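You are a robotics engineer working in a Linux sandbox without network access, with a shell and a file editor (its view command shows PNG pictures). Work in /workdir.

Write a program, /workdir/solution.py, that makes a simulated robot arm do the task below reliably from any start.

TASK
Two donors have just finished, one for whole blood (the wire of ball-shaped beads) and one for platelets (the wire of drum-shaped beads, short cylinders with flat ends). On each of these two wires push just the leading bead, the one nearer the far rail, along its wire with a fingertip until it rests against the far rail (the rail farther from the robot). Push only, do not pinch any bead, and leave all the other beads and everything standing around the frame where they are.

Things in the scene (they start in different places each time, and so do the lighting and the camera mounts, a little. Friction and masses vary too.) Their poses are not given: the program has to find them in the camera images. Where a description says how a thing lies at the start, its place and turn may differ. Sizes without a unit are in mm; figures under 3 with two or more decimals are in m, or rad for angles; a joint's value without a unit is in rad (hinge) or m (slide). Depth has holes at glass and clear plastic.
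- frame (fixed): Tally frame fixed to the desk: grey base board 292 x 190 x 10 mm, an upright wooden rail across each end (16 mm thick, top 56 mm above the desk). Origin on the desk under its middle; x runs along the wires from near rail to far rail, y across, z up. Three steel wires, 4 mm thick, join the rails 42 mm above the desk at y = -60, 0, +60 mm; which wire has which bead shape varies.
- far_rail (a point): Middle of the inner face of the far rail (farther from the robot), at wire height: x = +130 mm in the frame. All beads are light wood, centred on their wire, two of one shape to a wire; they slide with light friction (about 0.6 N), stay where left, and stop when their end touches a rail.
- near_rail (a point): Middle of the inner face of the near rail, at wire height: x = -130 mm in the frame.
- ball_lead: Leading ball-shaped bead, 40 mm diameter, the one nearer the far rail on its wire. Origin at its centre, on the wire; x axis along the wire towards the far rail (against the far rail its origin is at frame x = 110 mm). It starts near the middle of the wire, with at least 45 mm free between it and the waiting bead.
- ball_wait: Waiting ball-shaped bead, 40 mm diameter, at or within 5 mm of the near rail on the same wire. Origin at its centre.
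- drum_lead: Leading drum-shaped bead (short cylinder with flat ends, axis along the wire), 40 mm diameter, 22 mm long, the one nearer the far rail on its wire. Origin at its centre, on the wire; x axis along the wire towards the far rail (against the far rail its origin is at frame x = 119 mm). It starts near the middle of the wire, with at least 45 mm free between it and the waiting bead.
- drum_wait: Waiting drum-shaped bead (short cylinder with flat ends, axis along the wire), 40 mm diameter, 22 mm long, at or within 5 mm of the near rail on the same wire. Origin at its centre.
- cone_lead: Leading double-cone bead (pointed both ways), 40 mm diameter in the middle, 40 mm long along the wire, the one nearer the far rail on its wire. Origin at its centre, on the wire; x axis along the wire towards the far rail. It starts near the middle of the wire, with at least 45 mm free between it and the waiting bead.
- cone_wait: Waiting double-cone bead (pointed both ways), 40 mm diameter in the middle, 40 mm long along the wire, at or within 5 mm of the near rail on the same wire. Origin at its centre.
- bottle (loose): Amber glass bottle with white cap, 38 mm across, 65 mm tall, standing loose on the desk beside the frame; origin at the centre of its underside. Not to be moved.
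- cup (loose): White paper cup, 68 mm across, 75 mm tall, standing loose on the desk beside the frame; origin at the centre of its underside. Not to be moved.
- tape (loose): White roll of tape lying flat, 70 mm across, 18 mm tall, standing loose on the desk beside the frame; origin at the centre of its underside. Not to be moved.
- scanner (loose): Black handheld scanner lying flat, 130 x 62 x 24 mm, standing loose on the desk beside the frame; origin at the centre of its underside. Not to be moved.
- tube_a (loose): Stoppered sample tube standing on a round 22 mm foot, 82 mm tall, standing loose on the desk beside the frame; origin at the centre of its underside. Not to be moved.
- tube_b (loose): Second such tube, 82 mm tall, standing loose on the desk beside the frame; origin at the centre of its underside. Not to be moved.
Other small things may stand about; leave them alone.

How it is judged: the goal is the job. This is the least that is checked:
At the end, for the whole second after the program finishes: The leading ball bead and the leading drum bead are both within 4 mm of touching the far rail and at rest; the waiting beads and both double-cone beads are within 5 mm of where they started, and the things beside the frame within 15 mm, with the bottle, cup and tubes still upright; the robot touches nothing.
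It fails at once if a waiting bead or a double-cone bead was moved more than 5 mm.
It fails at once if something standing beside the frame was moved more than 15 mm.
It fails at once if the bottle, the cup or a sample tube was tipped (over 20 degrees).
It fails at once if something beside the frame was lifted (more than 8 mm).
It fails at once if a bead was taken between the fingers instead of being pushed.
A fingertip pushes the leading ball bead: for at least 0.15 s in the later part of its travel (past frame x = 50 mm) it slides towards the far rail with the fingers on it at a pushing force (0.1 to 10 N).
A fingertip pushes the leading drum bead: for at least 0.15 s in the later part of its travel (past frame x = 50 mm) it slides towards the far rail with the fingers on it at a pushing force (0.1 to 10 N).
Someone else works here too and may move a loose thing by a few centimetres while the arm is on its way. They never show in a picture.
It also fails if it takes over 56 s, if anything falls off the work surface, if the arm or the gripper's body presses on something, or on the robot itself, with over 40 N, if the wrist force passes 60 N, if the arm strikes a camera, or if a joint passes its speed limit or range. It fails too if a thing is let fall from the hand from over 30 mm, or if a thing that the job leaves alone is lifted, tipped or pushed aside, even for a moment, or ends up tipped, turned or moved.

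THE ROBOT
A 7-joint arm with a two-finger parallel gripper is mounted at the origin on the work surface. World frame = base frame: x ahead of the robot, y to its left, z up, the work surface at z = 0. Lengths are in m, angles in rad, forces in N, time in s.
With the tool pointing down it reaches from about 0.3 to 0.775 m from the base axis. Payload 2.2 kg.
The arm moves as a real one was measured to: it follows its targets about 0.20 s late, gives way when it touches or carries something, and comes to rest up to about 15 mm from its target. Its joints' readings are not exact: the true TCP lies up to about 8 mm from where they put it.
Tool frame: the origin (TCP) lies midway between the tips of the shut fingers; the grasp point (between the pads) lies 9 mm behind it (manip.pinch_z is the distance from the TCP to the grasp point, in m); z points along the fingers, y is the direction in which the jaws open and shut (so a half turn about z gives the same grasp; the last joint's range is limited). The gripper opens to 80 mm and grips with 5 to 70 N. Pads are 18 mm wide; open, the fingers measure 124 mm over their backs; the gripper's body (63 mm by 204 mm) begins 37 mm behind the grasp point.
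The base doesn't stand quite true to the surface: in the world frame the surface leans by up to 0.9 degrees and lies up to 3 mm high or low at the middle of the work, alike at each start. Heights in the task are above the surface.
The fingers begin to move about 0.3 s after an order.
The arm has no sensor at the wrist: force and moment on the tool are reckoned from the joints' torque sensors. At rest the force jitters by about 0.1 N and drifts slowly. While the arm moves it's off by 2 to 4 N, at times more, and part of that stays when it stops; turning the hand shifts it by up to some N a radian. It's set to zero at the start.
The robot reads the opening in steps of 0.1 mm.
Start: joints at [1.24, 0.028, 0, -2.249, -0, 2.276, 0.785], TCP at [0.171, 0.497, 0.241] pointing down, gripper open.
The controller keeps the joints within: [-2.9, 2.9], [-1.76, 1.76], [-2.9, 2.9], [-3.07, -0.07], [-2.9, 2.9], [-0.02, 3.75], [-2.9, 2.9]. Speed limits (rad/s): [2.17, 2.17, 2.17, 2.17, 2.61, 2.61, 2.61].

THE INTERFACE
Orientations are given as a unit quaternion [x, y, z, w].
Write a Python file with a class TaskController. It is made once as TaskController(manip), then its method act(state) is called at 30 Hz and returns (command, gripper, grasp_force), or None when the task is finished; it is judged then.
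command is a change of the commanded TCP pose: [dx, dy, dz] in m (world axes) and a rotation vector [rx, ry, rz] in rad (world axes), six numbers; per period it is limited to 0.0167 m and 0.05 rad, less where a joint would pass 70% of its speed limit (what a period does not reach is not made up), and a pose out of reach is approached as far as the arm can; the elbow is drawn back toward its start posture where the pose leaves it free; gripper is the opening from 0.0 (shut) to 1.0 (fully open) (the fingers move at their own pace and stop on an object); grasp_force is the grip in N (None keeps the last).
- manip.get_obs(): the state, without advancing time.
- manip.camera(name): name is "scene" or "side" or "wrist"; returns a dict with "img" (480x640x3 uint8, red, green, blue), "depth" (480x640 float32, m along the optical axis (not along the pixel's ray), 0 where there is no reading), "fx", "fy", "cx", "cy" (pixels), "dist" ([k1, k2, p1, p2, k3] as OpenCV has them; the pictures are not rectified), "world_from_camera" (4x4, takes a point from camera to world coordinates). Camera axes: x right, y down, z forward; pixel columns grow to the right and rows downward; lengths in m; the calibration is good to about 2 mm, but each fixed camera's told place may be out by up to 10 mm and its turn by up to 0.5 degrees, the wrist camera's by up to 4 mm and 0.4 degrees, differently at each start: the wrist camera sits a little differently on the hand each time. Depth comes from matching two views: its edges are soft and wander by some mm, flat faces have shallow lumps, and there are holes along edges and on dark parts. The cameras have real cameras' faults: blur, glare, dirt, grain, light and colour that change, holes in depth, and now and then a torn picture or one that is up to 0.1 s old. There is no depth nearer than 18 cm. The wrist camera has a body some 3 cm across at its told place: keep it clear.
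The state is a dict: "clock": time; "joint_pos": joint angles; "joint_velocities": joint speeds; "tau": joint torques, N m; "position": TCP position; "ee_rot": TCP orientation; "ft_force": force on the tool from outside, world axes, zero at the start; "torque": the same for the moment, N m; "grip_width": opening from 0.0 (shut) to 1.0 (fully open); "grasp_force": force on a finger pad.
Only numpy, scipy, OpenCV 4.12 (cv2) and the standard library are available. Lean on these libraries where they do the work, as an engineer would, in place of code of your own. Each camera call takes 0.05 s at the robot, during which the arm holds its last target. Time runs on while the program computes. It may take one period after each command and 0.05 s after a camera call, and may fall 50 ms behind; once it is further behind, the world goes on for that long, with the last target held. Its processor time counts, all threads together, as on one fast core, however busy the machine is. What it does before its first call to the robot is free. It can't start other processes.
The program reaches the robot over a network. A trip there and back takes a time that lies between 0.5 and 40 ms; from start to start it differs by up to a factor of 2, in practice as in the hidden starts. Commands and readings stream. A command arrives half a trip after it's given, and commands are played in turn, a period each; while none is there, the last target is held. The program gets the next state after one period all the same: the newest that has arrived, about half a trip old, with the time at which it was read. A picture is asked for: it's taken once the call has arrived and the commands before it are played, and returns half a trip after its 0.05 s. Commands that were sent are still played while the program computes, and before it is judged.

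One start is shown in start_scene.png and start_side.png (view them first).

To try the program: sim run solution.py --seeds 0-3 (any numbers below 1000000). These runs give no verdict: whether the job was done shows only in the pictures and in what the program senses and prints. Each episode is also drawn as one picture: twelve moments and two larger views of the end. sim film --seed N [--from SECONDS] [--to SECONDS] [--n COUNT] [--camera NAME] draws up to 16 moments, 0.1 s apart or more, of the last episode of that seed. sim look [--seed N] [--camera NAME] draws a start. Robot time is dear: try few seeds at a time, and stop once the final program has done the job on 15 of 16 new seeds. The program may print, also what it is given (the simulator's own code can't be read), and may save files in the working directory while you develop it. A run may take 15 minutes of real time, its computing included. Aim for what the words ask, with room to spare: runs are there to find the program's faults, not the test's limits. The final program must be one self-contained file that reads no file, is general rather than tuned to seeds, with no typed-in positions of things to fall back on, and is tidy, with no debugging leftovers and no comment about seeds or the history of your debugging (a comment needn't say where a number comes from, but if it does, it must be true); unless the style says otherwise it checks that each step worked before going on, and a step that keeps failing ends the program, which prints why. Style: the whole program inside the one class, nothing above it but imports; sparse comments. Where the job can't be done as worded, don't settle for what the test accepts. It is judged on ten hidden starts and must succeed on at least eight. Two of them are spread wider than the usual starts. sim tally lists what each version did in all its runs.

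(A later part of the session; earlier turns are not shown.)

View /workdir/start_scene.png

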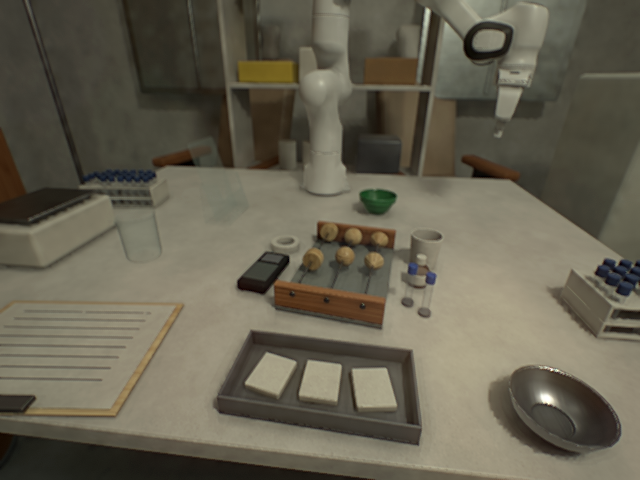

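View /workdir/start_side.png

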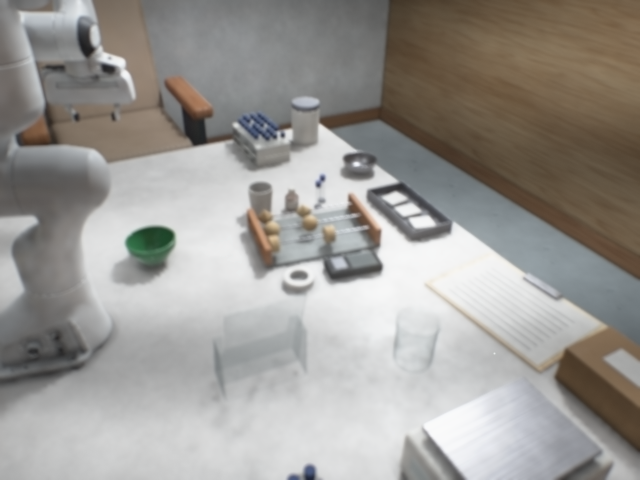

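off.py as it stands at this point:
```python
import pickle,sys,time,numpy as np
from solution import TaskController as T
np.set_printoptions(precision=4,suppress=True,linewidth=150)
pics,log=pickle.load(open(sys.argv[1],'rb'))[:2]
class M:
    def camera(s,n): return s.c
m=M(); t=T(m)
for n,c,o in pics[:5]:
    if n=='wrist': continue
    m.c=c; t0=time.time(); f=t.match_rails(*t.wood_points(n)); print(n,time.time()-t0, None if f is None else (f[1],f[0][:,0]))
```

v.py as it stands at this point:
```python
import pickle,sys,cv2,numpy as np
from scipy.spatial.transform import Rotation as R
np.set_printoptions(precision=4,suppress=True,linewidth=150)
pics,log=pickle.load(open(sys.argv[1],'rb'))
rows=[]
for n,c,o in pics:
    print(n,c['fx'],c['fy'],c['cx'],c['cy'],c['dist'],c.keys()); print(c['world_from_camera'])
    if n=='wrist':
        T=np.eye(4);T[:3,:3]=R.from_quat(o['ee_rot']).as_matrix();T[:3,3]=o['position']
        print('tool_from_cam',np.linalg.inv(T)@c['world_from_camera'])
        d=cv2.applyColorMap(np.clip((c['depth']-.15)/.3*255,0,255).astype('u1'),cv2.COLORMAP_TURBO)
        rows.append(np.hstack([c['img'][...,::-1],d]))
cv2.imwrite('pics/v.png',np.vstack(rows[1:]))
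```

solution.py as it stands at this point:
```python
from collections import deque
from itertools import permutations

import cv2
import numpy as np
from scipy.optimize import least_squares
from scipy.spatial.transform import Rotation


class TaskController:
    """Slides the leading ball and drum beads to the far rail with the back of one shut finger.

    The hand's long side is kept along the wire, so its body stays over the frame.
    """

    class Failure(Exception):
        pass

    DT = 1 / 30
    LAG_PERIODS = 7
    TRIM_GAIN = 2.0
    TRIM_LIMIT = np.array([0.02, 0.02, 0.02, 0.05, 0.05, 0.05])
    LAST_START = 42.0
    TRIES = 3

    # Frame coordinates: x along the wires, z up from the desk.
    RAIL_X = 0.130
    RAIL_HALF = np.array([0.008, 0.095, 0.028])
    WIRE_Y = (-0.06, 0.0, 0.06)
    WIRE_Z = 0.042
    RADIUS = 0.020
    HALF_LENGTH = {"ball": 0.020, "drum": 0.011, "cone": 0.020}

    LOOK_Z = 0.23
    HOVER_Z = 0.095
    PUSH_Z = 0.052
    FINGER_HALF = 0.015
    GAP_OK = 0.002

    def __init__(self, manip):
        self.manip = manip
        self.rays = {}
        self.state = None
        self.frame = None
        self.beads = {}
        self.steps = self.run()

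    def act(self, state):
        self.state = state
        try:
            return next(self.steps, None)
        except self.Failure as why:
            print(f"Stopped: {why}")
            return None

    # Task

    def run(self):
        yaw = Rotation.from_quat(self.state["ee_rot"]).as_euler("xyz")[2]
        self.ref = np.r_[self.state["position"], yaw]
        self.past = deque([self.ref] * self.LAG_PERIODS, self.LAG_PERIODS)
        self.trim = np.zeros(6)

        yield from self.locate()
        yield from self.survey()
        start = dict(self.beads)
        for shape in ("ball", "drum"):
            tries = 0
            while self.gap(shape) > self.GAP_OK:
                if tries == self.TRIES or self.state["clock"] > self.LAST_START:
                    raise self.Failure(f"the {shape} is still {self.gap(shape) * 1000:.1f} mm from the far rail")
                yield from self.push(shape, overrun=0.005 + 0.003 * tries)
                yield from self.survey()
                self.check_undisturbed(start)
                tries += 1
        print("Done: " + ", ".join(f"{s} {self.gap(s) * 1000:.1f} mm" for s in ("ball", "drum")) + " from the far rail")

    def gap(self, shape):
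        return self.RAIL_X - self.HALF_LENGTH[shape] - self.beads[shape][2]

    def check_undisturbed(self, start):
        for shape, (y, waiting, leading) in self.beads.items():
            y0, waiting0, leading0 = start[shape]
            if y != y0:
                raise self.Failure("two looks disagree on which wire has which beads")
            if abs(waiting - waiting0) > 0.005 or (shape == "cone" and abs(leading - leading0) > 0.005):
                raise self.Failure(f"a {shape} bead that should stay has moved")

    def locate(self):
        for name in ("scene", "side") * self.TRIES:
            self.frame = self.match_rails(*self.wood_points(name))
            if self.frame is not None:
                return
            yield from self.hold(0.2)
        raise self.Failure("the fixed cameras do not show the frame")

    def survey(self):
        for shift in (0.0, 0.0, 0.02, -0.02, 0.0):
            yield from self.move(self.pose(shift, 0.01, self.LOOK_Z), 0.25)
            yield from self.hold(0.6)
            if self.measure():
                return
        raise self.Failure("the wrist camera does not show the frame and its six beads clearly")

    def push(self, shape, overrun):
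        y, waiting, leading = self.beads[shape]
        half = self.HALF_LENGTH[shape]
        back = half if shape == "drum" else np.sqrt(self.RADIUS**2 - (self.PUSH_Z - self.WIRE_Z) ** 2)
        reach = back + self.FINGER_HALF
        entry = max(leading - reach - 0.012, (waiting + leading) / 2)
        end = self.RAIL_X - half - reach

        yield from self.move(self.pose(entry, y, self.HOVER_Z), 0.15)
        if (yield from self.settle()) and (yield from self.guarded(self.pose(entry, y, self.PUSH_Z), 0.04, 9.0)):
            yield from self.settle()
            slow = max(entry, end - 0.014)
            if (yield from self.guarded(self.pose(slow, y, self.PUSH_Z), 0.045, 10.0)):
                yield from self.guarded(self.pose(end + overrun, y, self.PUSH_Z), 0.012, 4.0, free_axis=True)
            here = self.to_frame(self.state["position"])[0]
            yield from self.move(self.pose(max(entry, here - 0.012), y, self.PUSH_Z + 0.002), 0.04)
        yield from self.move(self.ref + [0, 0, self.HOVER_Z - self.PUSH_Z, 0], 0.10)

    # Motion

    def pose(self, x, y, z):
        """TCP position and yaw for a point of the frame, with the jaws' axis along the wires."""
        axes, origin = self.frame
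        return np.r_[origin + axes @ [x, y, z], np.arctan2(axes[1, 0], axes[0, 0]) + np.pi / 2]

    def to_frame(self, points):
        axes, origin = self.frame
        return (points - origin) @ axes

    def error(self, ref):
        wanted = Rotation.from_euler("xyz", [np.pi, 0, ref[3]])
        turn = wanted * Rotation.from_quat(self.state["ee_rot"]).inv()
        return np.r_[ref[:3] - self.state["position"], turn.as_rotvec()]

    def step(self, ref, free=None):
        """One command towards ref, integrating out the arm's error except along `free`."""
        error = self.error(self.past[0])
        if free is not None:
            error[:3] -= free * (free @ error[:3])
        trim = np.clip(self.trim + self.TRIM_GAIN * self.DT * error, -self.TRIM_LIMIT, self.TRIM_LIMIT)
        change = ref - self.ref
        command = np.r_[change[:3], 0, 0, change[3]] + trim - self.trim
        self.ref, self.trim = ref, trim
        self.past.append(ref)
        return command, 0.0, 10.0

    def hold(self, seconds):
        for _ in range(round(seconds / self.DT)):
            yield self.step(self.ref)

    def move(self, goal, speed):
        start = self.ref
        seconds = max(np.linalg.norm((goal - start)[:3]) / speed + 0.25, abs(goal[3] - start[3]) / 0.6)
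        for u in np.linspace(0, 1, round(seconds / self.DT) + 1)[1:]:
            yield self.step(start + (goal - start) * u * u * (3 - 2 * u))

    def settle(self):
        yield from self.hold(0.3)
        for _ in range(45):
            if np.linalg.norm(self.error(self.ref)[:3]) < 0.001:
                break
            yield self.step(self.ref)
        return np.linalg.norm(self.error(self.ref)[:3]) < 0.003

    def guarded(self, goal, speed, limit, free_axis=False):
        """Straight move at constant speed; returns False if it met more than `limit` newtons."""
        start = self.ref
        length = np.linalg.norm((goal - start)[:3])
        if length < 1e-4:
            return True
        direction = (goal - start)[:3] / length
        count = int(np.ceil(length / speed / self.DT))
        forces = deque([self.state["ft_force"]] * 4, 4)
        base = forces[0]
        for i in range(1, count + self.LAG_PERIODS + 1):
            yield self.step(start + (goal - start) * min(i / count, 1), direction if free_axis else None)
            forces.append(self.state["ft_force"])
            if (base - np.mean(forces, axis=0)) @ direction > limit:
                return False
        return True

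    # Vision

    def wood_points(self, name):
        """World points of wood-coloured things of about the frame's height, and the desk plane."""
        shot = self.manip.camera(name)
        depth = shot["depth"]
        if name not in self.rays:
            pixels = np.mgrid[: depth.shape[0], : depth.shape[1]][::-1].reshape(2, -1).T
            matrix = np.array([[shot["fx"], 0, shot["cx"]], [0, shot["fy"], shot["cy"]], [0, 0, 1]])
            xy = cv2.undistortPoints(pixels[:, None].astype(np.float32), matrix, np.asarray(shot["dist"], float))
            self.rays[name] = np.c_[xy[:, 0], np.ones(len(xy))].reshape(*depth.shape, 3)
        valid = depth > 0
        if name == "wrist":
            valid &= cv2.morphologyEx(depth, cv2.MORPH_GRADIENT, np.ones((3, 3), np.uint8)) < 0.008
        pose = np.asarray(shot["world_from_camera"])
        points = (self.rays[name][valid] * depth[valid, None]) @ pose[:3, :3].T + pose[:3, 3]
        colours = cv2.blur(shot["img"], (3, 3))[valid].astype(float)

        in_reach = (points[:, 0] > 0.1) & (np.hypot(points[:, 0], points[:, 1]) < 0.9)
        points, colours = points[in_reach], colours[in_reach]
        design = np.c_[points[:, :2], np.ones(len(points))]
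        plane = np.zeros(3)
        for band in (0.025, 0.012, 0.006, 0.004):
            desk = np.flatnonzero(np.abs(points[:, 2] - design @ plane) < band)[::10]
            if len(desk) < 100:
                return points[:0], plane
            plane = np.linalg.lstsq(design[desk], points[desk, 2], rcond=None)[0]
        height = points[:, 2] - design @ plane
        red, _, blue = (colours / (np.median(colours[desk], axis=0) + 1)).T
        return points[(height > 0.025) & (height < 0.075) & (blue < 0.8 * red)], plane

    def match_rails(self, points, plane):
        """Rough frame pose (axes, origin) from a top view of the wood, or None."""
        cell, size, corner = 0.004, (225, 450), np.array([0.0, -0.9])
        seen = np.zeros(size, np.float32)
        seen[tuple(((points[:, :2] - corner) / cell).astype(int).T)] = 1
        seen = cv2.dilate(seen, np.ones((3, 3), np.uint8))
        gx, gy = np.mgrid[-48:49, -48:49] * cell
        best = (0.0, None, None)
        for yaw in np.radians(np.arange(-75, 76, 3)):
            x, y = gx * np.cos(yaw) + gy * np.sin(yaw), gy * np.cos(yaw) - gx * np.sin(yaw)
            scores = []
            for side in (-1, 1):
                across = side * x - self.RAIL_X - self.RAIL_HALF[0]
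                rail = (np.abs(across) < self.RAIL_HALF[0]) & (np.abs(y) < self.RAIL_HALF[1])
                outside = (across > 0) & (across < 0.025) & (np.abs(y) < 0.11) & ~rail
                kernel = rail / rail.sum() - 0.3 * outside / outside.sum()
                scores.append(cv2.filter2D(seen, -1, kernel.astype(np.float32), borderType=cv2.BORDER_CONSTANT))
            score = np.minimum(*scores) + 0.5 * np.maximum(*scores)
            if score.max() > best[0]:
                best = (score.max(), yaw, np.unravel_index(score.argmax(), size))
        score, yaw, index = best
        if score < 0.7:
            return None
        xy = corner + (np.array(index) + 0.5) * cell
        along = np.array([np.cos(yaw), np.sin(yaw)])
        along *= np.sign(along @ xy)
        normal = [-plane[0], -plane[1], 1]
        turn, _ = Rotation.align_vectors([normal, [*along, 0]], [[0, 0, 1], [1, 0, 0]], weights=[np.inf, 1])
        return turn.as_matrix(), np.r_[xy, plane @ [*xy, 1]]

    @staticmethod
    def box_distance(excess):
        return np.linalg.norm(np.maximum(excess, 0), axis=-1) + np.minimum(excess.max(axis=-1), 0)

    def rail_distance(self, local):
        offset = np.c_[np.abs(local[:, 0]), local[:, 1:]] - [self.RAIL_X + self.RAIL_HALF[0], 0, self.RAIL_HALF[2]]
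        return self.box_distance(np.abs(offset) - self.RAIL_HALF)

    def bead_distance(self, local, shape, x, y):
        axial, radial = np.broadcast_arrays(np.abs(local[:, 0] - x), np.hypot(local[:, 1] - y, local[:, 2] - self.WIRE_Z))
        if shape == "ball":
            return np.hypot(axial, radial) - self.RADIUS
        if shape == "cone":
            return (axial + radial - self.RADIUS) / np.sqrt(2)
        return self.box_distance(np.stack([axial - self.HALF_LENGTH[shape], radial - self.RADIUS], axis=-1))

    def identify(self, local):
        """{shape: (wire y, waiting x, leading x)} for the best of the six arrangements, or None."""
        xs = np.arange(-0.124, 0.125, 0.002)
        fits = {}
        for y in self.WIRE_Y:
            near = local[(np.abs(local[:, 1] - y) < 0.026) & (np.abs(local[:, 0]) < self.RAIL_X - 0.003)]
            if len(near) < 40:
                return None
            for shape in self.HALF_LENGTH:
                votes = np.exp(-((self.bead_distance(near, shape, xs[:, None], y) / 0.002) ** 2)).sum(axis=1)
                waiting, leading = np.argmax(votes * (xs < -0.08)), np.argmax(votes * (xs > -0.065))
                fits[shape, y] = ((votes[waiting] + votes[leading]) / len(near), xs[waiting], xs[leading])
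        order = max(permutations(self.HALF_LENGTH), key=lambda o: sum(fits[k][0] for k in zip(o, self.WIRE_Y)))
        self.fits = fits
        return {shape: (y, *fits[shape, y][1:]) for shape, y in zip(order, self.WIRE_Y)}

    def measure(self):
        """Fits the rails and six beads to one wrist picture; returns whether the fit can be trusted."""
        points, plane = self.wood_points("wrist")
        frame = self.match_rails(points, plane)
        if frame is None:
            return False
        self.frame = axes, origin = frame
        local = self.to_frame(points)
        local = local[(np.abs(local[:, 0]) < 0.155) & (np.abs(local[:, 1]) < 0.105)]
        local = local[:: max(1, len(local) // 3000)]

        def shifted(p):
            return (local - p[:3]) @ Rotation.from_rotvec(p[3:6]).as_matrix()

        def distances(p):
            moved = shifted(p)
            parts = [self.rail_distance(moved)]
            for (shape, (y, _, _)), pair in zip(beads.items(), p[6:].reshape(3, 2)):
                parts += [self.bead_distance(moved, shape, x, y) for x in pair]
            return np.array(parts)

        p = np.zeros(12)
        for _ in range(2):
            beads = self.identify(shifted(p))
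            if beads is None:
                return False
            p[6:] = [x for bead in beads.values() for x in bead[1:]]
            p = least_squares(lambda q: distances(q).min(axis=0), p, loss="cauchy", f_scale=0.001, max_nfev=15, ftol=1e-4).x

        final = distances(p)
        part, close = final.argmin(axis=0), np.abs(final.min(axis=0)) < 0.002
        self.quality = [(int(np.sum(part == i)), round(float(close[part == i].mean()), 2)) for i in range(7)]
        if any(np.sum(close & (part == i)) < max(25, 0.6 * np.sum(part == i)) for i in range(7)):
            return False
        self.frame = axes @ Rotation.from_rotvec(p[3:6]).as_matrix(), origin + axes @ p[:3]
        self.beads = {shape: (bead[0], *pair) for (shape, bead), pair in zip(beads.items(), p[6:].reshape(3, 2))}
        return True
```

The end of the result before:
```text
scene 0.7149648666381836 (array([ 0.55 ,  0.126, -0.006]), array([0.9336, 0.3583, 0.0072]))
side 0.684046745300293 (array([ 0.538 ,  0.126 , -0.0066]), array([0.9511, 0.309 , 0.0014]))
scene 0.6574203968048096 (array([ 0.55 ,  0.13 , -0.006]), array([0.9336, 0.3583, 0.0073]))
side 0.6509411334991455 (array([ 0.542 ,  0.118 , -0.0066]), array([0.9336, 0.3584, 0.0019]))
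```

```bash
cd /workdir; python3 - <<'E'
s=open('solution.py').read()
s=s.replace('''        cell, size, corner = 0.004, (225, 450), np.array([0.0, -0.9])
        seen = np.zeros(size, np.float32)
        seen[tuple(((points[:, :2] - corner) / cell).astype(int).T)] = 1
''','''        if len(points) < 100:
            return None
        cell, corner = 0.004, points[:, :2].min(axis=0) - 0.02
        cells = ((points[:, :2] - corner) / cell).astype(int)
        seen = np.zeros(cells.max(axis=0) + 6, np.float32)
        seen[tuple(cells.T)] = 1
''').replace("argmax(), size)","argmax(), seen.shape)")
open('solution.py','w').write(s)
E
python3 off.py d/p0*; python3 mkdev.py True; sim run dev.py --seeds 1
```

```text
scene 0.21268033981323242 (array([ 0.5518,  0.1265, -0.006 ]), array([0.9336, 0.3583, 0.0072]))
side 0.19142770767211914 (array([ 0.5386,  0.1276, -0.0066]), array([0.9511, 0.309 , 0.0014]))
scene 0.16563653945922852 (array([ 0.5471,  0.1308, -0.006 ]), array([0.9336, 0.3583, 0.0073]))
side 0.16395044326782227 (array([ 0.5381,  0.12  , -0.0066]), array([0.9336, 0.3584, 0.0019]))
seed 1: ran (31.62 s, 1.11 s of it while the program computed)
  peaks (forces smoothed over 0.04 s; joint_speed as a share of its limit): {'wrist_N': 15.49, 'joint_speed': 0.44}
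  printed:
    3.1 True [551.2 128.3   4.7] [-0.22 -1.13 21.83] {'drum': [-60.0, -116.6, -6.6], 'cone': [0.0, -105.6, 32.6], 'ball': [60.0, -108.8, -8.7]} [(1978, 0.99), (199, 0.99), (132, 1.0), (172, 0.87), (166, 0.9), (294, 1.0), (270, 1.0)]
      guarded 6.6-8.0 True [-52.9  59.8  51.9] [-53.  60.  52.]
      guarded 9.8-12.7 True [64.4 58.1 54.3] [63.7 60.  52. ]
      guarded 12.7-14.5 True [82.3 57.9 54. ] [82.7 60.  52. ]
    17.2 True [551.7 128.5   5.1] [-0.26 -1.14 21.81] {'drum': [-60.0, -116.8, -7.4], 'cone': [0.0, -105.7, 32.5], 'ball': [60.0, -108.5, 110.3]} [(1848, 0.99), (170, 0.98), (123, 1.0), (163, 0.87), (164, 0.9), (271, 1.0), (314, 1.0)]
      guarded 20.7-22.1 True [-49.2 -58.8  52.4] [-45.4 -60.   52. ]
      guarded 22.4-25.5 True [ 78.7 -59.7  51.4] [ 79. -60.  52.]
      guarded 25.5-27.0 False [ 90.3 -60.   51.5] [ 98. -60.  52.]
    29.9 True [551.8 128.6   5.2] [-0.24 -1.13 21.78] {'drum': [-60.0, -116.5, 118.9], 'cone': [0.0, -105.7, 32.3], 'ball': [60.0, -108.5, 110.0]} [(1719, 0.99), (166, 1.0), (223, 0.99), (166, 0.87), (172, 0.88), (256, 1.0), (317, 0.99)]
    Done: ball 0.0 mm, drum 0.1 mm from the far rail
    /workdir/d/r22136432.pkl
seed 1 drawn, picture: /workdir/pics/film_2_1.png
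1 run
```

View /workdir/pics/film_2_1.png

```bash
cd /workdir; cat > tr.py <<'E'
import pickle,sys,cv2,numpy as np
from scipy.spatial.transform import Rotation as R
np.set_printoptions(precision=1,suppress=True,linewidth=150)
pics,log,ev=pickle.load(open(sys.argv[1],'rb'))
a,b,k=map(float,sys.argv[2:5])
for st,ref,trim,past,fr in log[::int(k)]:
    if a<st['clock']<b:
        A,o=fr; print('%.2f'%st['clock'],(past[:3]-o)@A*1000,(st['position']-o)@A*1000,trim[:3]@A*1000,st['ft_force']@A)
E
cat > ov.py <<'E'
import pickle,sys,cv2,numpy as np
from scipy.spatial.transform import Rotation as R
pics,log,ev=pickle.load(open(sys.argv[1],'rb'))
ims=[]
for e in ev:
    if e[0] not in 'ms': continue
    _,t,(A,o),beads,i=e; n,c,st=pics[i]; T=np.linalg.inv(c['world_from_camera'])
    K=np.array([[c['fx'],0,c['cx']],[0,c['fy'],c['cy']],[0,0,1]])
    im=c['img'][...,::-1].copy(); im=np.clip(im*(110/im.mean()),0,255).astype('u1')
    def dr(P,col):
        P=np.array(P)@T[:3,:3].T+T[:3,3]; P=P[P[:,2]>.02]
        if len(P)==0: return
        uv=cv2.projectPoints(P,np.zeros(3),np.zeros(3),K,np.array(c['dist']))[0][:,0]
        cv2.polylines(im,[(np.clip(uv,-3000,3000)*16).astype('i4')],False,col,1,cv2.LINE_AA,4)
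    f=lambda P:np.array(P)@A.T+o
    for s in(-1,1): dr(f([[s*x,y,.056] for x,y in[(.13,-.095),(.146,-.095),(.146,.095),(.13,.095),(.13,-.095)]]),(0,255,0))
    th=np.linspace(0,6.284,40)
    for sh,(y,w,l) in beads.items():
        dr(f([[x,y,.042] for x in np.linspace(-.13,.13,20)]),(0,255,0))
        for x in(w,l):
            for dx in((-.011,.011) if sh=='drum' else(0,)): dr(f(np.c_[x+dx+0*th,y+.02*np.cos(th),.042+.02*np.sin(th)]),(255,255,0))
    Rt=R.from_quat(st['ee_rot']).as_matrix()
    dr(np.array([[.009,-.0145,0],[.009,.0145,0],[.009,0,0],[.009,0,-.02]])@Rt.T+st['position'],(0,0,255))
    cv2.putText(im,'%.1f'%t,(5,20),0,.7,(0,255,255),2); ims.append(im)
ims=ims[:6]
while len(ims)%2: ims.append(ims[0]*0)
cv2.imwrite('pics/v.png',np.vstack([np.hstack(ims[i:i+2]) for i in range(0,len(ims),2)]))
E
python3 tr.py d/r22136432.pkl 5.5 28.5 4; python3 ov.py d/r22136432.pkl
```

View /workdir/pics/v.png

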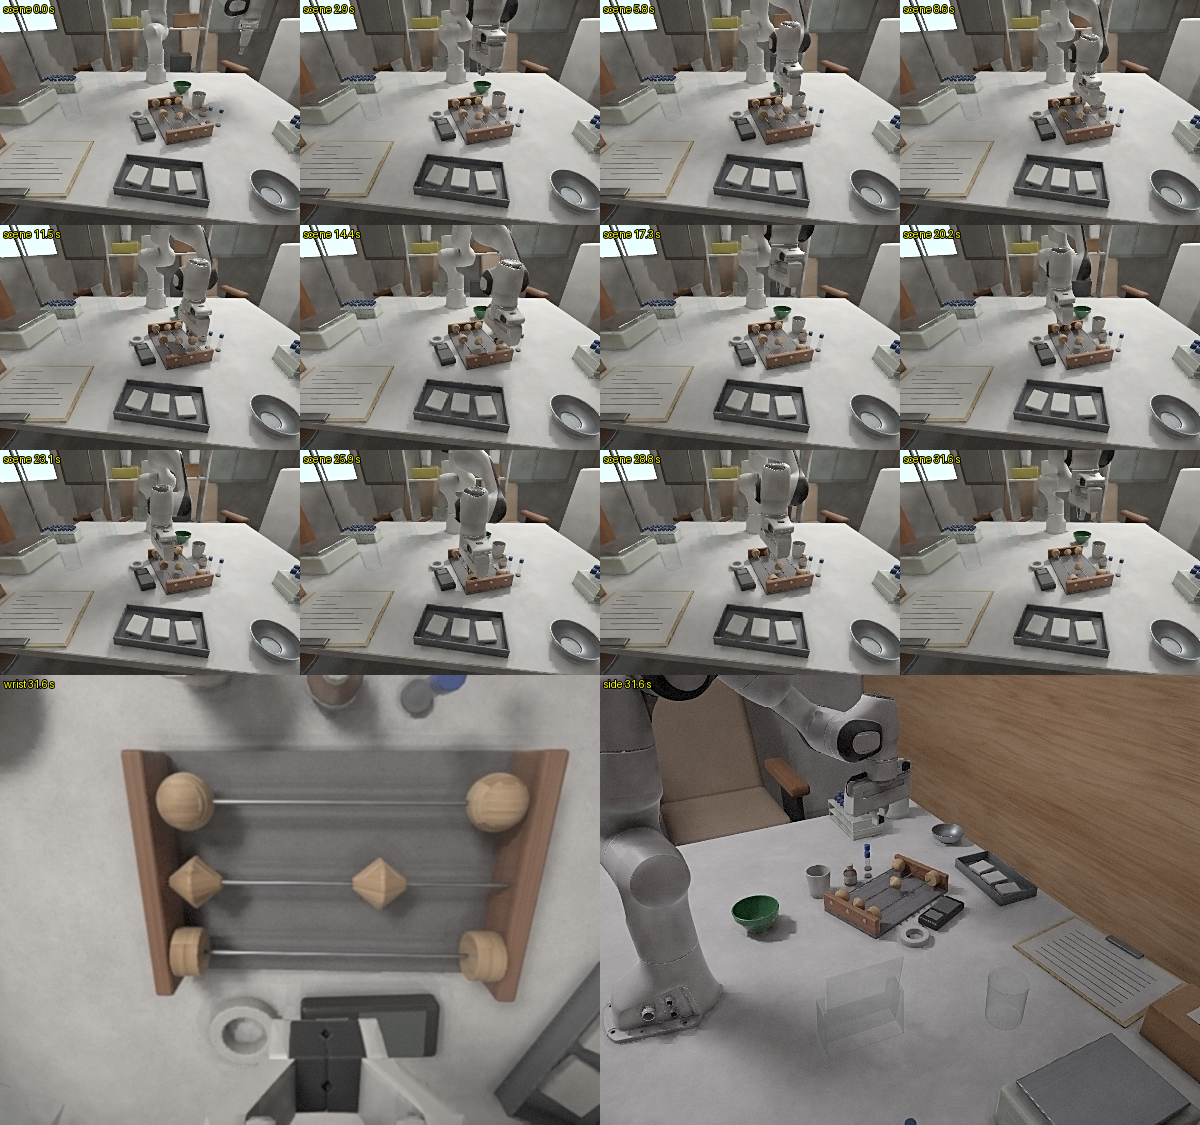

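```text
5.55 [-53.  60.  95.] [-54.3  59.9  94.9] [1.9 1.  0.2] [4.1 2.5 1.8]
5.68 [-53.  60.  95.] [-54.3  60.5  94.8] [2.2 0.9 0.3] [3.6 2.6 1.9]
5.82 [-53.  60.  95.] [-54.3  60.9  94.7] [2.6 0.7 0.3] [3.6 2.2 1.8]
5.95 [-53.  60.  95.] [-54.3  61.1  94.7] [2.9 0.4 0.4] [3.4 2.4 1.9]
6.08 [-53.  60.  95.] [-54.4  61.2  94.6] [3.2 0.1 0.5] [3.4 2.3 2.1]
6.22 [-53.  60.  95.] [-54.4  61.2  94.6] [ 3.6 -0.3  0.6] [3.2 2.5 1.9]
6.35 [-53.  60.  95.] [-54.4  60.9  94.5] [ 4.  -0.5  0.8] [2.8 2.8 1.6]
6.48 [-53.  60.  95.] [-54.2  60.7  94.7] [ 4.3 -0.7  0.9] [3.1 2.8 1.6]
6.68 [-53.  60.  95.] [-53.6  60.3  95. ] [ 4.5 -0.9  0.9] [3.3 3.1 1.6]
6.82 [-53.  60.  95.] [-53.5  60.2  95. ] [ 4.7 -0.9  0.9] [3.5 3.2 1.7]
6.95 [-53.   60.   89.8] [-53.9  60.2  93.5] [ 4.9 -1.   0.6] [4.  3.4 2.2]
7.08 [-53.   60.   84.6] [-54.4  60.1  89.4] [ 5.2 -1.1 -0.3] [4.2 2.3 2. ]
7.22 [-53.   60.   79.4] [-54.8  60.   83.5] [ 5.6 -1.1 -1.2] [3.5 2.4 1.8]
7.35 [-53.   60.   74.2] [-54.8  59.9  77.2] [ 6.1 -1.1 -1.7] [2.8 2.4 1.9]
7.48 [-53.   60.   68.9] [-54.4  59.9  71.1] [ 6.5 -1.  -2.1] [2.4 3.1 1.7]
7.62 [-53.   60.   63.7] [-53.9  59.8  65.4] [ 6.8 -1.  -2.2] [2.6 3.3 1.2]
7.75 [-53.   60.   58.5] [-53.4  59.8  59.9] [ 6.9 -0.9 -2.2] [3.8 2.2 2.2]
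7.88 [-53.   60.   53.3] [-53.   59.8  54.7] [ 7.  -0.9 -2.2] [4.  2.1 1.6]
8.02 [-53.  60.  52.] [-52.8  59.8  51.4] [ 6.9 -0.8 -2.3] [4.4 1.4 1.9]
8.15 [-53.  60.  52.] [-52.2  59.8  50.6] [ 6.8 -0.8 -1.9] [4.2 1.8 2.3]
8.28 [-53.  60.  52.] [-51.8  59.8  50.8] [ 6.5 -0.7 -1.6] [3.9 1.9 2.3]
8.42 [-53.  60.  52.] [-51.7  59.9  50.9] [ 6.1 -0.7 -1.3] [3.9 1.7 2.2]
8.55 [-53.  60.  52.] [-51.7  59.9  50.9] [ 5.8 -0.6 -1. ] [3.9 1.8 2.3]
8.68 [-53.  60.  52.] [-51.7  59.9  50.9] [ 5.4 -0.6 -0.7] [3.8 1.8 2.2]
8.82 [-53.  60.  52.] [-51.7  59.9  50.8] [ 5.1 -0.6 -0.4] [3.8 1.8 2.3]
8.95 [-53.  60.  52.] [-51.7  59.9  50.8] [ 4.7 -0.6 -0.1] [3.8 1.8 2.2]
9.08 [-53.  60.  52.] [-51.7  59.9  50.8] [ 4.4 -0.5  0.2] [3.8 1.8 2.3]
9.22 [-53.  60.  52.] [-51.7  59.9  50.8] [ 4.  -0.5  0.6] [3.8 1.8 2.3]
9.35 [-53.  60.  52.] [-51.7  59.9  50.8] [ 3.6 -0.5  0.9] [3.8 1.8 2.3]
9.48 [-53.  60.  52.] [-51.7  59.9  50.8] [ 3.3 -0.5  1.2] [3.9 1.8 2.3]
9.62 [-53.  60.  52.] [-51.7  59.9  50.8] [ 2.9 -0.5  1.5] [3.9 1.8 2.3]
9.75 [-53.  60.  52.] [-51.7  59.9  50.8] [ 2.6 -0.4  1.8] [3.9 1.8 2.4]
9.95 [-53.  60.  52.] [-51.7  59.9  50.8] [ 2.3 -0.4  2.2] [3.8 1.8 2.3]
10.08 [-50.  60.  52.] [-51.2  60.   51.1] [ 1.9 -0.4  2.5] [3.8 1.5 2.1]
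10.22 [-44.1  60.   52. ] [-47.6  60.2  53.1] [ 2.3 -0.4  2.4] [4.  0.9 1. ]
10.35 [-38.1  60.   52. ] [-41.9  60.4  55.8] [ 2.9 -0.5  1.7] [3.4 1.3 1.2]
10.48 [-32.1  60.   52. ] [-35.7  60.4  56.8] [ 3.5 -0.6  0.5] [3.9 2.  2.1]
10.62 [-26.1  60.   52. ] [-30.1  60.2  56.3] [ 4.1 -0.7 -0.7] [3.9 2.2 2. ]
10.75 [-20.1  60.   52. ] [-23.4  60.1  56.2] [ 4.7 -0.7 -1.9] [3.5 1.6 2. ]
10.88 [-14.1  60.   52. ] [-16.4  59.9  56.1] [ 5.  -0.7 -3. ] [4.7 1.6 2.8]
11.02 [-8.1 60.  52. ] [-9.4 59.7 55.9] [ 5.1 -0.7 -4. ] [4.5 2.2 2.9]
11.15 [-2.2 60.  52. ] [-2.7 59.5 55.8] [ 4.9 -0.6 -5. ] [4.2 1.8 2.5]
11.28 [ 3.8 60.  52. ] [ 3.8 59.4 55.6] [ 4.6 -0.4 -6. ] [3.  0.9 3.3]
11.42 [ 9.8 60.  52. ] [ 9.8 59.3 55.3] [ 4.2 -0.2 -6.9] [3.7 1.1 4.3]
11.55 [15.8 60.  52. ] [15.9 59.1 55.2] [ 3.7 -0.  -7.8] [3.8 0.8 4.8]
11.68 [21.8 60.  52. ] [21.8 59.  55.1] [ 3.3  0.2 -8.7] [2.9 0.4 4.4]
11.82 [27.8 60.  52. ] [27.6 58.9 55. ] [ 3.   0.5 -9.5] [2.5 0.5 4.4]
11.95 [33.8 60.  52. ] [33.4 58.7 54.9] [  2.6   0.9 -10.3] [ 2.7 -0.3  5. ]
12.08 [39.7 60.  52. ] [39.3 58.6 54.8] [  2.3   1.2 -11. ] [ 2.6 -0.7  5.9]
12.22 [45.7 60.  52. ] [45.1 58.5 54.7] [  2.1   1.6 -11.8] [ 2.9 -0.2  6.2]
12.35 [51.7 60.  52. ] [51.  58.4 54.6] [  1.9   2.  -12.5] [ 2.3 -0.6  7.1]
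12.48 [57.7 60.  52. ] [56.9 58.3 54.5] [  1.7   2.5 -13.2] [2.1 0.1 8.4]
12.62 [63.7 60.  52. ] [62.5 58.1 54.4] [  1.5   3.  -13.8] [ 2.6  0.8 10. ]
12.75 [63.7 60.  52. ] [65.6 58.1 54.3] [  1.5   3.5 -14.4] [ 1.9  1.1 10.8]
12.88 [64.1 60.  52. ] [66.9 58.1 54.3] [  1.5   4.  -15. ] [ 2.   0.9 10.5]
13.02 [65.7 60.  52. ] [68.2 58.1 54.2] [  1.5   4.5 -15.6] [ 1.9  0.  10.8]
13.15 [67.2 60.  52. ] [69.8 58.  54.2] [  1.5   5.  -16.2] [ 1.9 -0.1 11.1]
13.28 [68.8 60.  52. ] [71.5 58.  54.1] [  1.5   5.5 -16.8] [ 2.3  0.1 11.5]
13.42 [70.4 60.  52. ] [73.3 58.  54.1] [  1.5   6.1 -17.4] [ 2.2 -0.5 11.9]
13.55 [72. 60. 52.] [75.1 58.  54.1] [  1.5   6.6 -17.9] [ 2.9 -0.4 12.2]
13.68 [73.6 60.  52. ] [76.9 58.  54. ] [  1.5   7.2 -18.5] [ 2.7 -0.7 12.1]
13.82 [75.2 60.  52. ] [78.7 57.9 54. ] [  1.5   7.7 -19. ] [ 3.3 -0.9 11.6]
13.95 [76.7 60.  52. ] [80.4 57.9 53.9] [  1.5   8.3 -19.5] [ 2.8 -0.6 11.3]
14.08 [78.3 60.  52. ] [82.1 57.9 53.9] [  1.5   8.8 -20. ] [ 1.4 -0.9 13.3]
14.22 [79.9 60.  52. ] [82.2 57.9 54. ] [  1.5   9.4 -20. ] [ 1.2 -1.  12.8]
14.35 [81.5 60.  52. ] [82.3 57.9 54. ] [  1.6   9.9 -20. ] [-0.1 -1.2 13.2]
14.48 [82.7 60.  52. ] [82.3 57.9 54. ] [  1.6  10.5 -20. ] [-0.6 -1.2 13.1]
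14.62 [82.7 60.  52. ] [82.3 57.9 54. ] [  1.7  11.1 -20. ] [-0.6 -1.4 13.2]
14.75 [82.2 60.  52.1] [82.3 57.9 54. ] [  1.8  11.6 -20. ] [-0.6 -1.6 13.3]
14.88 [79.2 60.  52.6] [82.3 58.  54. ] [  1.5  12.2 -20. ] [-0.4 -1.7 13.3]
15.02 [74.9 60.  53.3] [82.1 58.  53.9] [  0.2  12.7 -20. ] [ 0.9 -2.1 14.5]
15.15 [71.4 60.  53.8] [82.  58.  53.8] [ -2.1  13.2 -19.9] [ 2.  -2.3 14.6]
15.28 [70.3 60.  54.3] [81.5 58.3 53.7] [ -5.   13.7 -19.8] [ 3.3 -0.4  9.4]
15.42 [70.5 60.  60.7] [74.2 65.4 47.8] [ -6.9  13.2 -18.3] [4.6 2.4 0.4]
15.55 [70.7 59.9 72.3] [69.  72.7 44.5] [ -6.8  10.4 -13.1] [ 4.1  2.5 -1.7]
15.68 [71.  59.9 84.9] [70.7 73.  53.6] [-6.5  6.8 -5.6] [ 3.4  3.1 -2.5]
15.82 [71.1 59.8 94.4] [74.3 71.5 70.5] [-7.1  3.5  1. ] [ 3.3  4.2 -2.3]
15.95 [70.9 59.6 97.5] [74.5 68.2 86.4] [-8.   0.9  5.1] [ 2.7  3.8 -1.4]
16.08 [ 64.8  55.3 109. ] [ 70.  62. 101.] [-8.8 -0.7  6.5] [ 2.6  2.7 -0.8]
16.22 [ 52.7  46.9 131.5] [ 61.3  51.8 121.2] [-10.   -1.6   7.5] [ 3.3  3.3 -0.5]
16.35 [ 37.6  36.3 159.8] [ 48.9  39.2 149.3] [-11.7  -1.9   8.5] [ 3.7  2.2 -1.5]
16.48 [ 22.1  25.4 188.8] [ 33.5  26.4 181.8] [-13.8  -1.6   8.8] [ 3.7  2.4 -1.8]
16.62 [  9.   16.3 213.2] [ 17.   16.1 211.7] [-15.5  -1.1   8.2] [4.2 3.8 0.7]
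16.75 [  1.1  10.8 227.9] [  2.9  10.7 231.9] [-16.1  -0.6   6.7] [2.7 2.9 1.4]
16.88 [  0.  10. 230.] [ -5.5  10.4 238.1] [-15.2  -0.6   4.7] [3.6 3.1 0.5]
17.02 [  0.  10. 230.] [-10.   11.  235.3] [-12.9  -0.8   2.9] [3.  2.3 0.4]
17.15 [  0.  10. 230.] [-12.   11.2 233.1] [-9.9 -1.1  1.9] [3.5 3.2 0.8]
17.63 [ -0.5   9.8 229.6] [-13.   11.  230.6] [-6.6 -1.5  1.3] [3.7 3.2 0.8]
17.77 [ -0.5   9.8 229.6] [-13.   11.  230.5] [-3.3 -1.8  1. ] [3.6 3.4 1.1]
17.90 [ -1.8   7.7 225.6] [-12.   10.4 228.5] [-0.2 -2.2  0.8] [3.6 3.8 1.7]
18.03 [ -5.4   2.2 214.9] [-10.1   6.5 221.3] [ 1.9 -2.8  0.2] [3.2 4.9 1.4]
18.17 [-10.7  -6.  199.2] [-10.3  -1.7 206.7] [ 2.6 -3.5 -0.7] [3.6 2.8 2. ]
18.30 [-17.  -15.8 180.2] [-14.1 -13.  186.5] [ 2.5 -3.7 -1.3] [4.7 1.8 1. ]
18.43 [-23.8 -26.5 159.7] [-20.3 -25.2 164.3] [ 2.  -3.5 -1.3] [3.1 3.2 0.6]
18.57 [-30.6 -37.  139.4] [-27.6 -36.7 142.8] [ 1.6 -3.  -1. ] [ 3.2  2.5 -0.2]
18.70 [-36.7 -46.5 121.1] [-34.6 -46.5 123.8] [ 1.3 -2.3 -0.5] [4.7 2.7 0.3]
18.83 [-41.6 -54.1 106.5] [-40.3 -54.3 108.6] [ 1.2 -1.8 -0.2] [ 4.4  1.9 -0.1]
18.97 [-44.7 -58.8  97.3] [-44.1 -59.8  98.4] [ 1.2 -1.3  0. ] [4.  0.7 0. ]
19.10 [-45.4 -60.   95. ] [-45.4 -62.1  94.3] [ 1.2 -0.8  0.1] [ 3.8  0.6 -0.1]
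19.23 [-45.4 -60.   95. ] [-44.9 -62.   94.2] [ 1.1 -0.2  0.4] [3.7 0.4 0.5]
19.37 [-45.4 -60.   95. ] [-44.4 -61.   94.3] [0.9 0.2 0.6] [ 4.3  0.3 -0.1]
19.50 [-45.4 -60.   95. ] [-44.2 -60.3  94.2] [0.5 0.3 0.8] [ 3.9 -0.2  0. ]
19.63 [-45.4 -60.   95. ] [-44.1 -60.2  94.2] [0.2 0.4 1. ] [ 3.8 -0.2 -0.2]
19.77 [-45.4 -60.   95. ] [-44.2 -60.3  94.2] [-0.1  0.4  1.2] [ 3.6 -0.3 -0.3]
19.90 [-45.4 -60.   95. ] [-44.2 -60.4  94.2] [-0.5  0.6  1.4] [ 3.5 -0.3 -0.4]
20.03 [-45.4 -60.   95. ] [-44.3 -60.4  94.1] [-0.8  0.7  1.6] [ 3.5 -0.4 -0.3]
20.17 [-45.4 -60.   95. ] [-44.4 -60.3  94. ] [-1.1  0.8  1.9] [ 3.5 -0.2 -0.4]
20.30 [-45.4 -60.   95. ] [-44.5 -60.2  93.9] [-1.3  0.8  2.1] [ 3.4 -0.3 -0.6]
20.43 [-45.4 -60.   95. ] [-44.6 -60.1  93.8] [-1.6  0.8  2.4] [ 3.6 -0.3 -0.7]
20.57 [-45.4 -60.   95. ] [-44.7 -60.   93.8] [-1.8  0.9  2.8] [ 3.7 -0.5 -0.5]
20.70 [-45.4 -60.   95. ] [-44.8 -60.   93.7] [-2.   0.9  3.1] [ 3.6 -0.6 -0.4]
20.90 [-45.4 -60.   95. ] [-44.8 -59.9  93.7] [-2.1  0.8  3.4] [ 3.6 -0.8 -0.4]
21.03 [-45.4 -60.   91.1] [-45.5 -59.7  92.9] [-2.2  0.8  3.6] [ 3.8 -0.5 -0.2]
21.17 [-45.4 -60.   85.9] [-46.9 -59.2  91.1] [-2.   0.6  2.9] [ 4.2 -1.1 -0.3]
21.30 [-45.4 -60.   80.7] [-47.9 -58.9  87.5] [-1.4  0.4  1.5] [4.4 0.2 0.2]
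21.43 [-45.4 -60.   75.5] [-48.4 -58.8  81.8] [-0.7  0.1  0.1] [3.8 0.4 0.8]
21.57 [-45.4 -60.   70.2] [-49.2 -58.7  74.8] [ 0.2 -0.3 -1. ] [4.7 1.  1.2]
21.70 [-45.4 -60.   65. ] [-50.1 -58.5  67.9] [ 1.4 -0.7 -1.5] [3.4 1.6 1.1]
21.83 [-45.4 -60.   59.8] [-50.8 -58.3  61.6] [ 2.8 -1.1 -1.7] [4.8 2.4 1.4]
21.97 [-45.4 -60.   54.6] [-50.5 -58.4  56.2] [ 4.2 -1.5 -1.8] [3.  2.4 0.4]
22.10 [-45.4 -60.   52. ] [-49.2 -58.8  52.4] [ 5.3 -1.9 -2. ] [3.6 2.4 0.4]
22.23 [-45.4 -60.   52. ] [-47.3 -59.3  51.3] [ 6.  -2.1 -1.9] [3.5 2.1 0.2]
22.37 [-45.4 -60.   52. ] [-45.6 -59.8  51.4] [ 6.2 -2.2 -1.7] [3.3 2.4 0.4]
22.57 [-45.4 -60.   52. ] [-44.5 -60.1  51.8] [ 6.  -2.2 -1.6] [3.  2.5 0.4]
22.70 [-42.5 -60.   52. ] [-42.3 -60.2  52.2] [ 5.6 -2.2 -1.6] [3.  2.6 0.1]
22.83 [-36.5 -60.   52. ] [-37.1 -60.5  52.7] [ 5.3 -2.1 -1.8] [3.7 2.1 0.4]
22.97 [-30.5 -60.   52. ] [-31.4 -60.8  52.6] [ 5.1 -1.9 -1.9] [3.4 3.5 1.5]
23.10 [-24.5 -60.   52. ] [-26.3 -61.   52.3] [ 5.1 -1.6 -2. ] [2.9 4.6 2. ]
23.23 [-18.5 -60.   52. ] [-20.9 -61.2  52.3] [ 5.3 -1.3 -2.1] [3.5 3.7 1.2]
23.37 [-12.5 -60.   52. ] [-15.  -61.3  52.3] [ 5.6 -1.  -2.2] [2.8 3.2 1.4]
23.50 [ -6.5 -60.   52. ] [ -9.  -61.5  52.2] [ 5.8 -0.6 -2.3] [3.3 3.7 1.2]
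23.63 [ -0.5 -60.   52. ] [ -2.6 -61.6  52.2] [ 6.1 -0.2 -2.3] [3.5 3.  0.9]
23.77 [  5.5 -60.   52. ] [  3.7 -61.5  52.1] [ 6.2  0.2 -2.4] [3.3 2.3 0.2]
23.90 [ 11.5 -60.   52. ] [  9.9 -61.   51.8] [ 6.2  0.5 -2.3] [ 3.6  1.7 -0.1]
24.03 [ 17.5 -60.   52. ] [ 16.1 -60.2  51.5] [ 6.2  0.7 -2.2] [ 3.5  2.1 -0.7]
24.17 [ 23.5 -60.   52. ] [ 22.2 -59.5  51.4] [ 6.2  0.6 -2.1] [2.3 2.4 0.4]
24.30 [ 29.5 -60.   52. ] [ 28.1 -59.2  51.4] [ 6.2  0.4 -1.9] [ 2.3  2.5 -0.1]
24.43 [ 35.5 -60.   52. ] [ 34.  -59.2  51.3] [ 6.2  0.2 -1.7] [ 1.7  3.1 -0.5]
24.57 [ 41.5 -60.   52. ] [ 39.9 -59.3  51.3] [ 6.2 -0.  -1.6] [ 2.6  2.9 -0.7]
24.70 [ 47.5 -60.   52. ] [ 45.7 -59.4  51.3] [ 6.3 -0.2 -1.4] [ 3.1  3.3 -0.5]
24.83 [ 53.5 -60.   52. ] [ 51.7 -59.5  51.3] [ 6.3 -0.3 -1.2] [ 2.5  2.7 -0.6]
24.97 [ 59.5 -60.   52. ] [ 57.6 -59.5  51.3] [ 6.4 -0.5 -1. ] [ 3.   2.6 -1.1]
25.10 [ 65.5 -60.   52. ] [ 63.6 -59.5  51.4] [ 6.5 -0.6 -0.8] [ 3.9  2.4 -0.8]
25.23 [ 71.5 -60.   52. ] [ 69.6 -59.5  51.4] [ 6.6 -0.7 -0.7] [3.4 3.1 0.3]
25.37 [ 77.5 -60.   52. ] [ 75.5 -59.6  51.5] [ 6.8 -0.8 -0.5] [ 3.9  3.1 -0.7]
25.50 [ 79. -60.  52.] [ 79.4 -59.7  51.4] [ 6.9 -0.9 -0.4] [3.6 3.3 0. ]
25.63 [ 79. -60.  52.] [ 80.9 -59.8  51.4] [ 6.9 -1.  -0.2] [ 3.5  3.1 -0.2]
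25.77 [ 80.6 -60.   52. ] [ 82.  -59.8  51.4] [ 6.9 -1.1 -0. ] [ 3.9  3.3 -0.3]
25.90 [ 82.2 -60.   52. ] [ 83.3 -59.8  51.4] [ 6.9 -1.1  0.2] [ 3.7  3.8 -0.6]
26.03 [ 83.7 -60.   52. ] [ 84.8 -59.9  51.4] [ 6.9 -1.1  0.3] [ 3.9  2.8 -0.6]
26.17 [ 85.3 -60.   52. ] [ 86.3 -59.9  51.4] [ 6.9 -1.2  0.5] [ 3.3  3.2 -1. ]
26.30 [ 86.9 -60.   52. ] [ 87.8 -59.9  51.4] [ 6.9 -1.2  0.7] [ 3.6  2.8 -1.2]
26.43 [ 88.5 -60.   52. ] [ 89.3 -60.   51.3] [ 6.9 -1.2  0.8] [ 3.5  2.5 -1.5]
26.57 [ 90.1 -60.   52. ] [ 90.2 -60.   51.4] [ 6.9 -1.2  1. ] [ 2.1  2.6 -1.6]
26.70 [ 91.7 -60.   52. ] [ 90.2 -60.   51.4] [ 6.9 -1.2  1.2] [ 1.3  2.7 -0.8]
26.83 [ 93.3 -60.   52. ] [ 90.3 -60.   51.5] [ 6.9 -1.2  1.3] [ 0.3  2.7 -0.5]
26.97 [ 94.8 -60.   52. ] [ 90.3 -60.   51.5] [ 6.9 -1.2  1.4] [-0.8  2.7 -0.4]
27.10 [ 96.4 -60.   52. ] [ 90.3 -60.   51.5] [ 8.2 -1.2  1.6] [-1.6  2.7 -0.2]
27.23 [ 96.8 -60.   52. ] [ 90.3 -60.   51.6] [10.  -1.2  1.7] [-1.7  2.6 -0.2]
27.37 [ 93.8 -60.   52.4] [ 90.3 -60.   51.6] [11.4 -1.1  1.8] [-1.7  2.7 -0.2]
27.50 [ 89.  -60.   52.9] [ 90.3 -60.   51.5] [11.9 -1.1  2.1] [-1.5  2.7 -0.1]
27.63 [ 84.  -60.   53.4] [ 90.2 -60.   51.4] [11.1 -1.1  2.5] [0.  2.4 0.9]
27.77 [ 80.  -60.   53.8] [ 90.2 -60.   51.4] [ 9.  -1.1  3.1] [1.3 2.7 0.9]
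27.90 [ 78.3 -60.   54. ] [ 90.1 -60.   51.3] [ 6.  -1.1  3.8] [ 3.7  2.9 -1.3]
28.03 [ 78.4 -60.   58.5] [ 90.2 -60.1  53.1] [ 2.9 -1.1  4.6] [ 4.9  2.5 -1.5]
28.17 [ 78.6 -60.1  69.1] [ 90.5 -60.2  61.1] [-0.3 -1.1  5.8] [ 5.4  2.1 -2.3]
28.30 [ 78.9 -60.1  81.9] [ 90.9 -60.6  74.4] [-3.5 -1.   7.1] [ 5.7  2.1 -2.1]
28.43 [ 79.1 -60.2  92.5] [ 88.8 -60.5  88.1] [-6.4 -0.8  7.9] [ 4.   0.9 -1. ]
```

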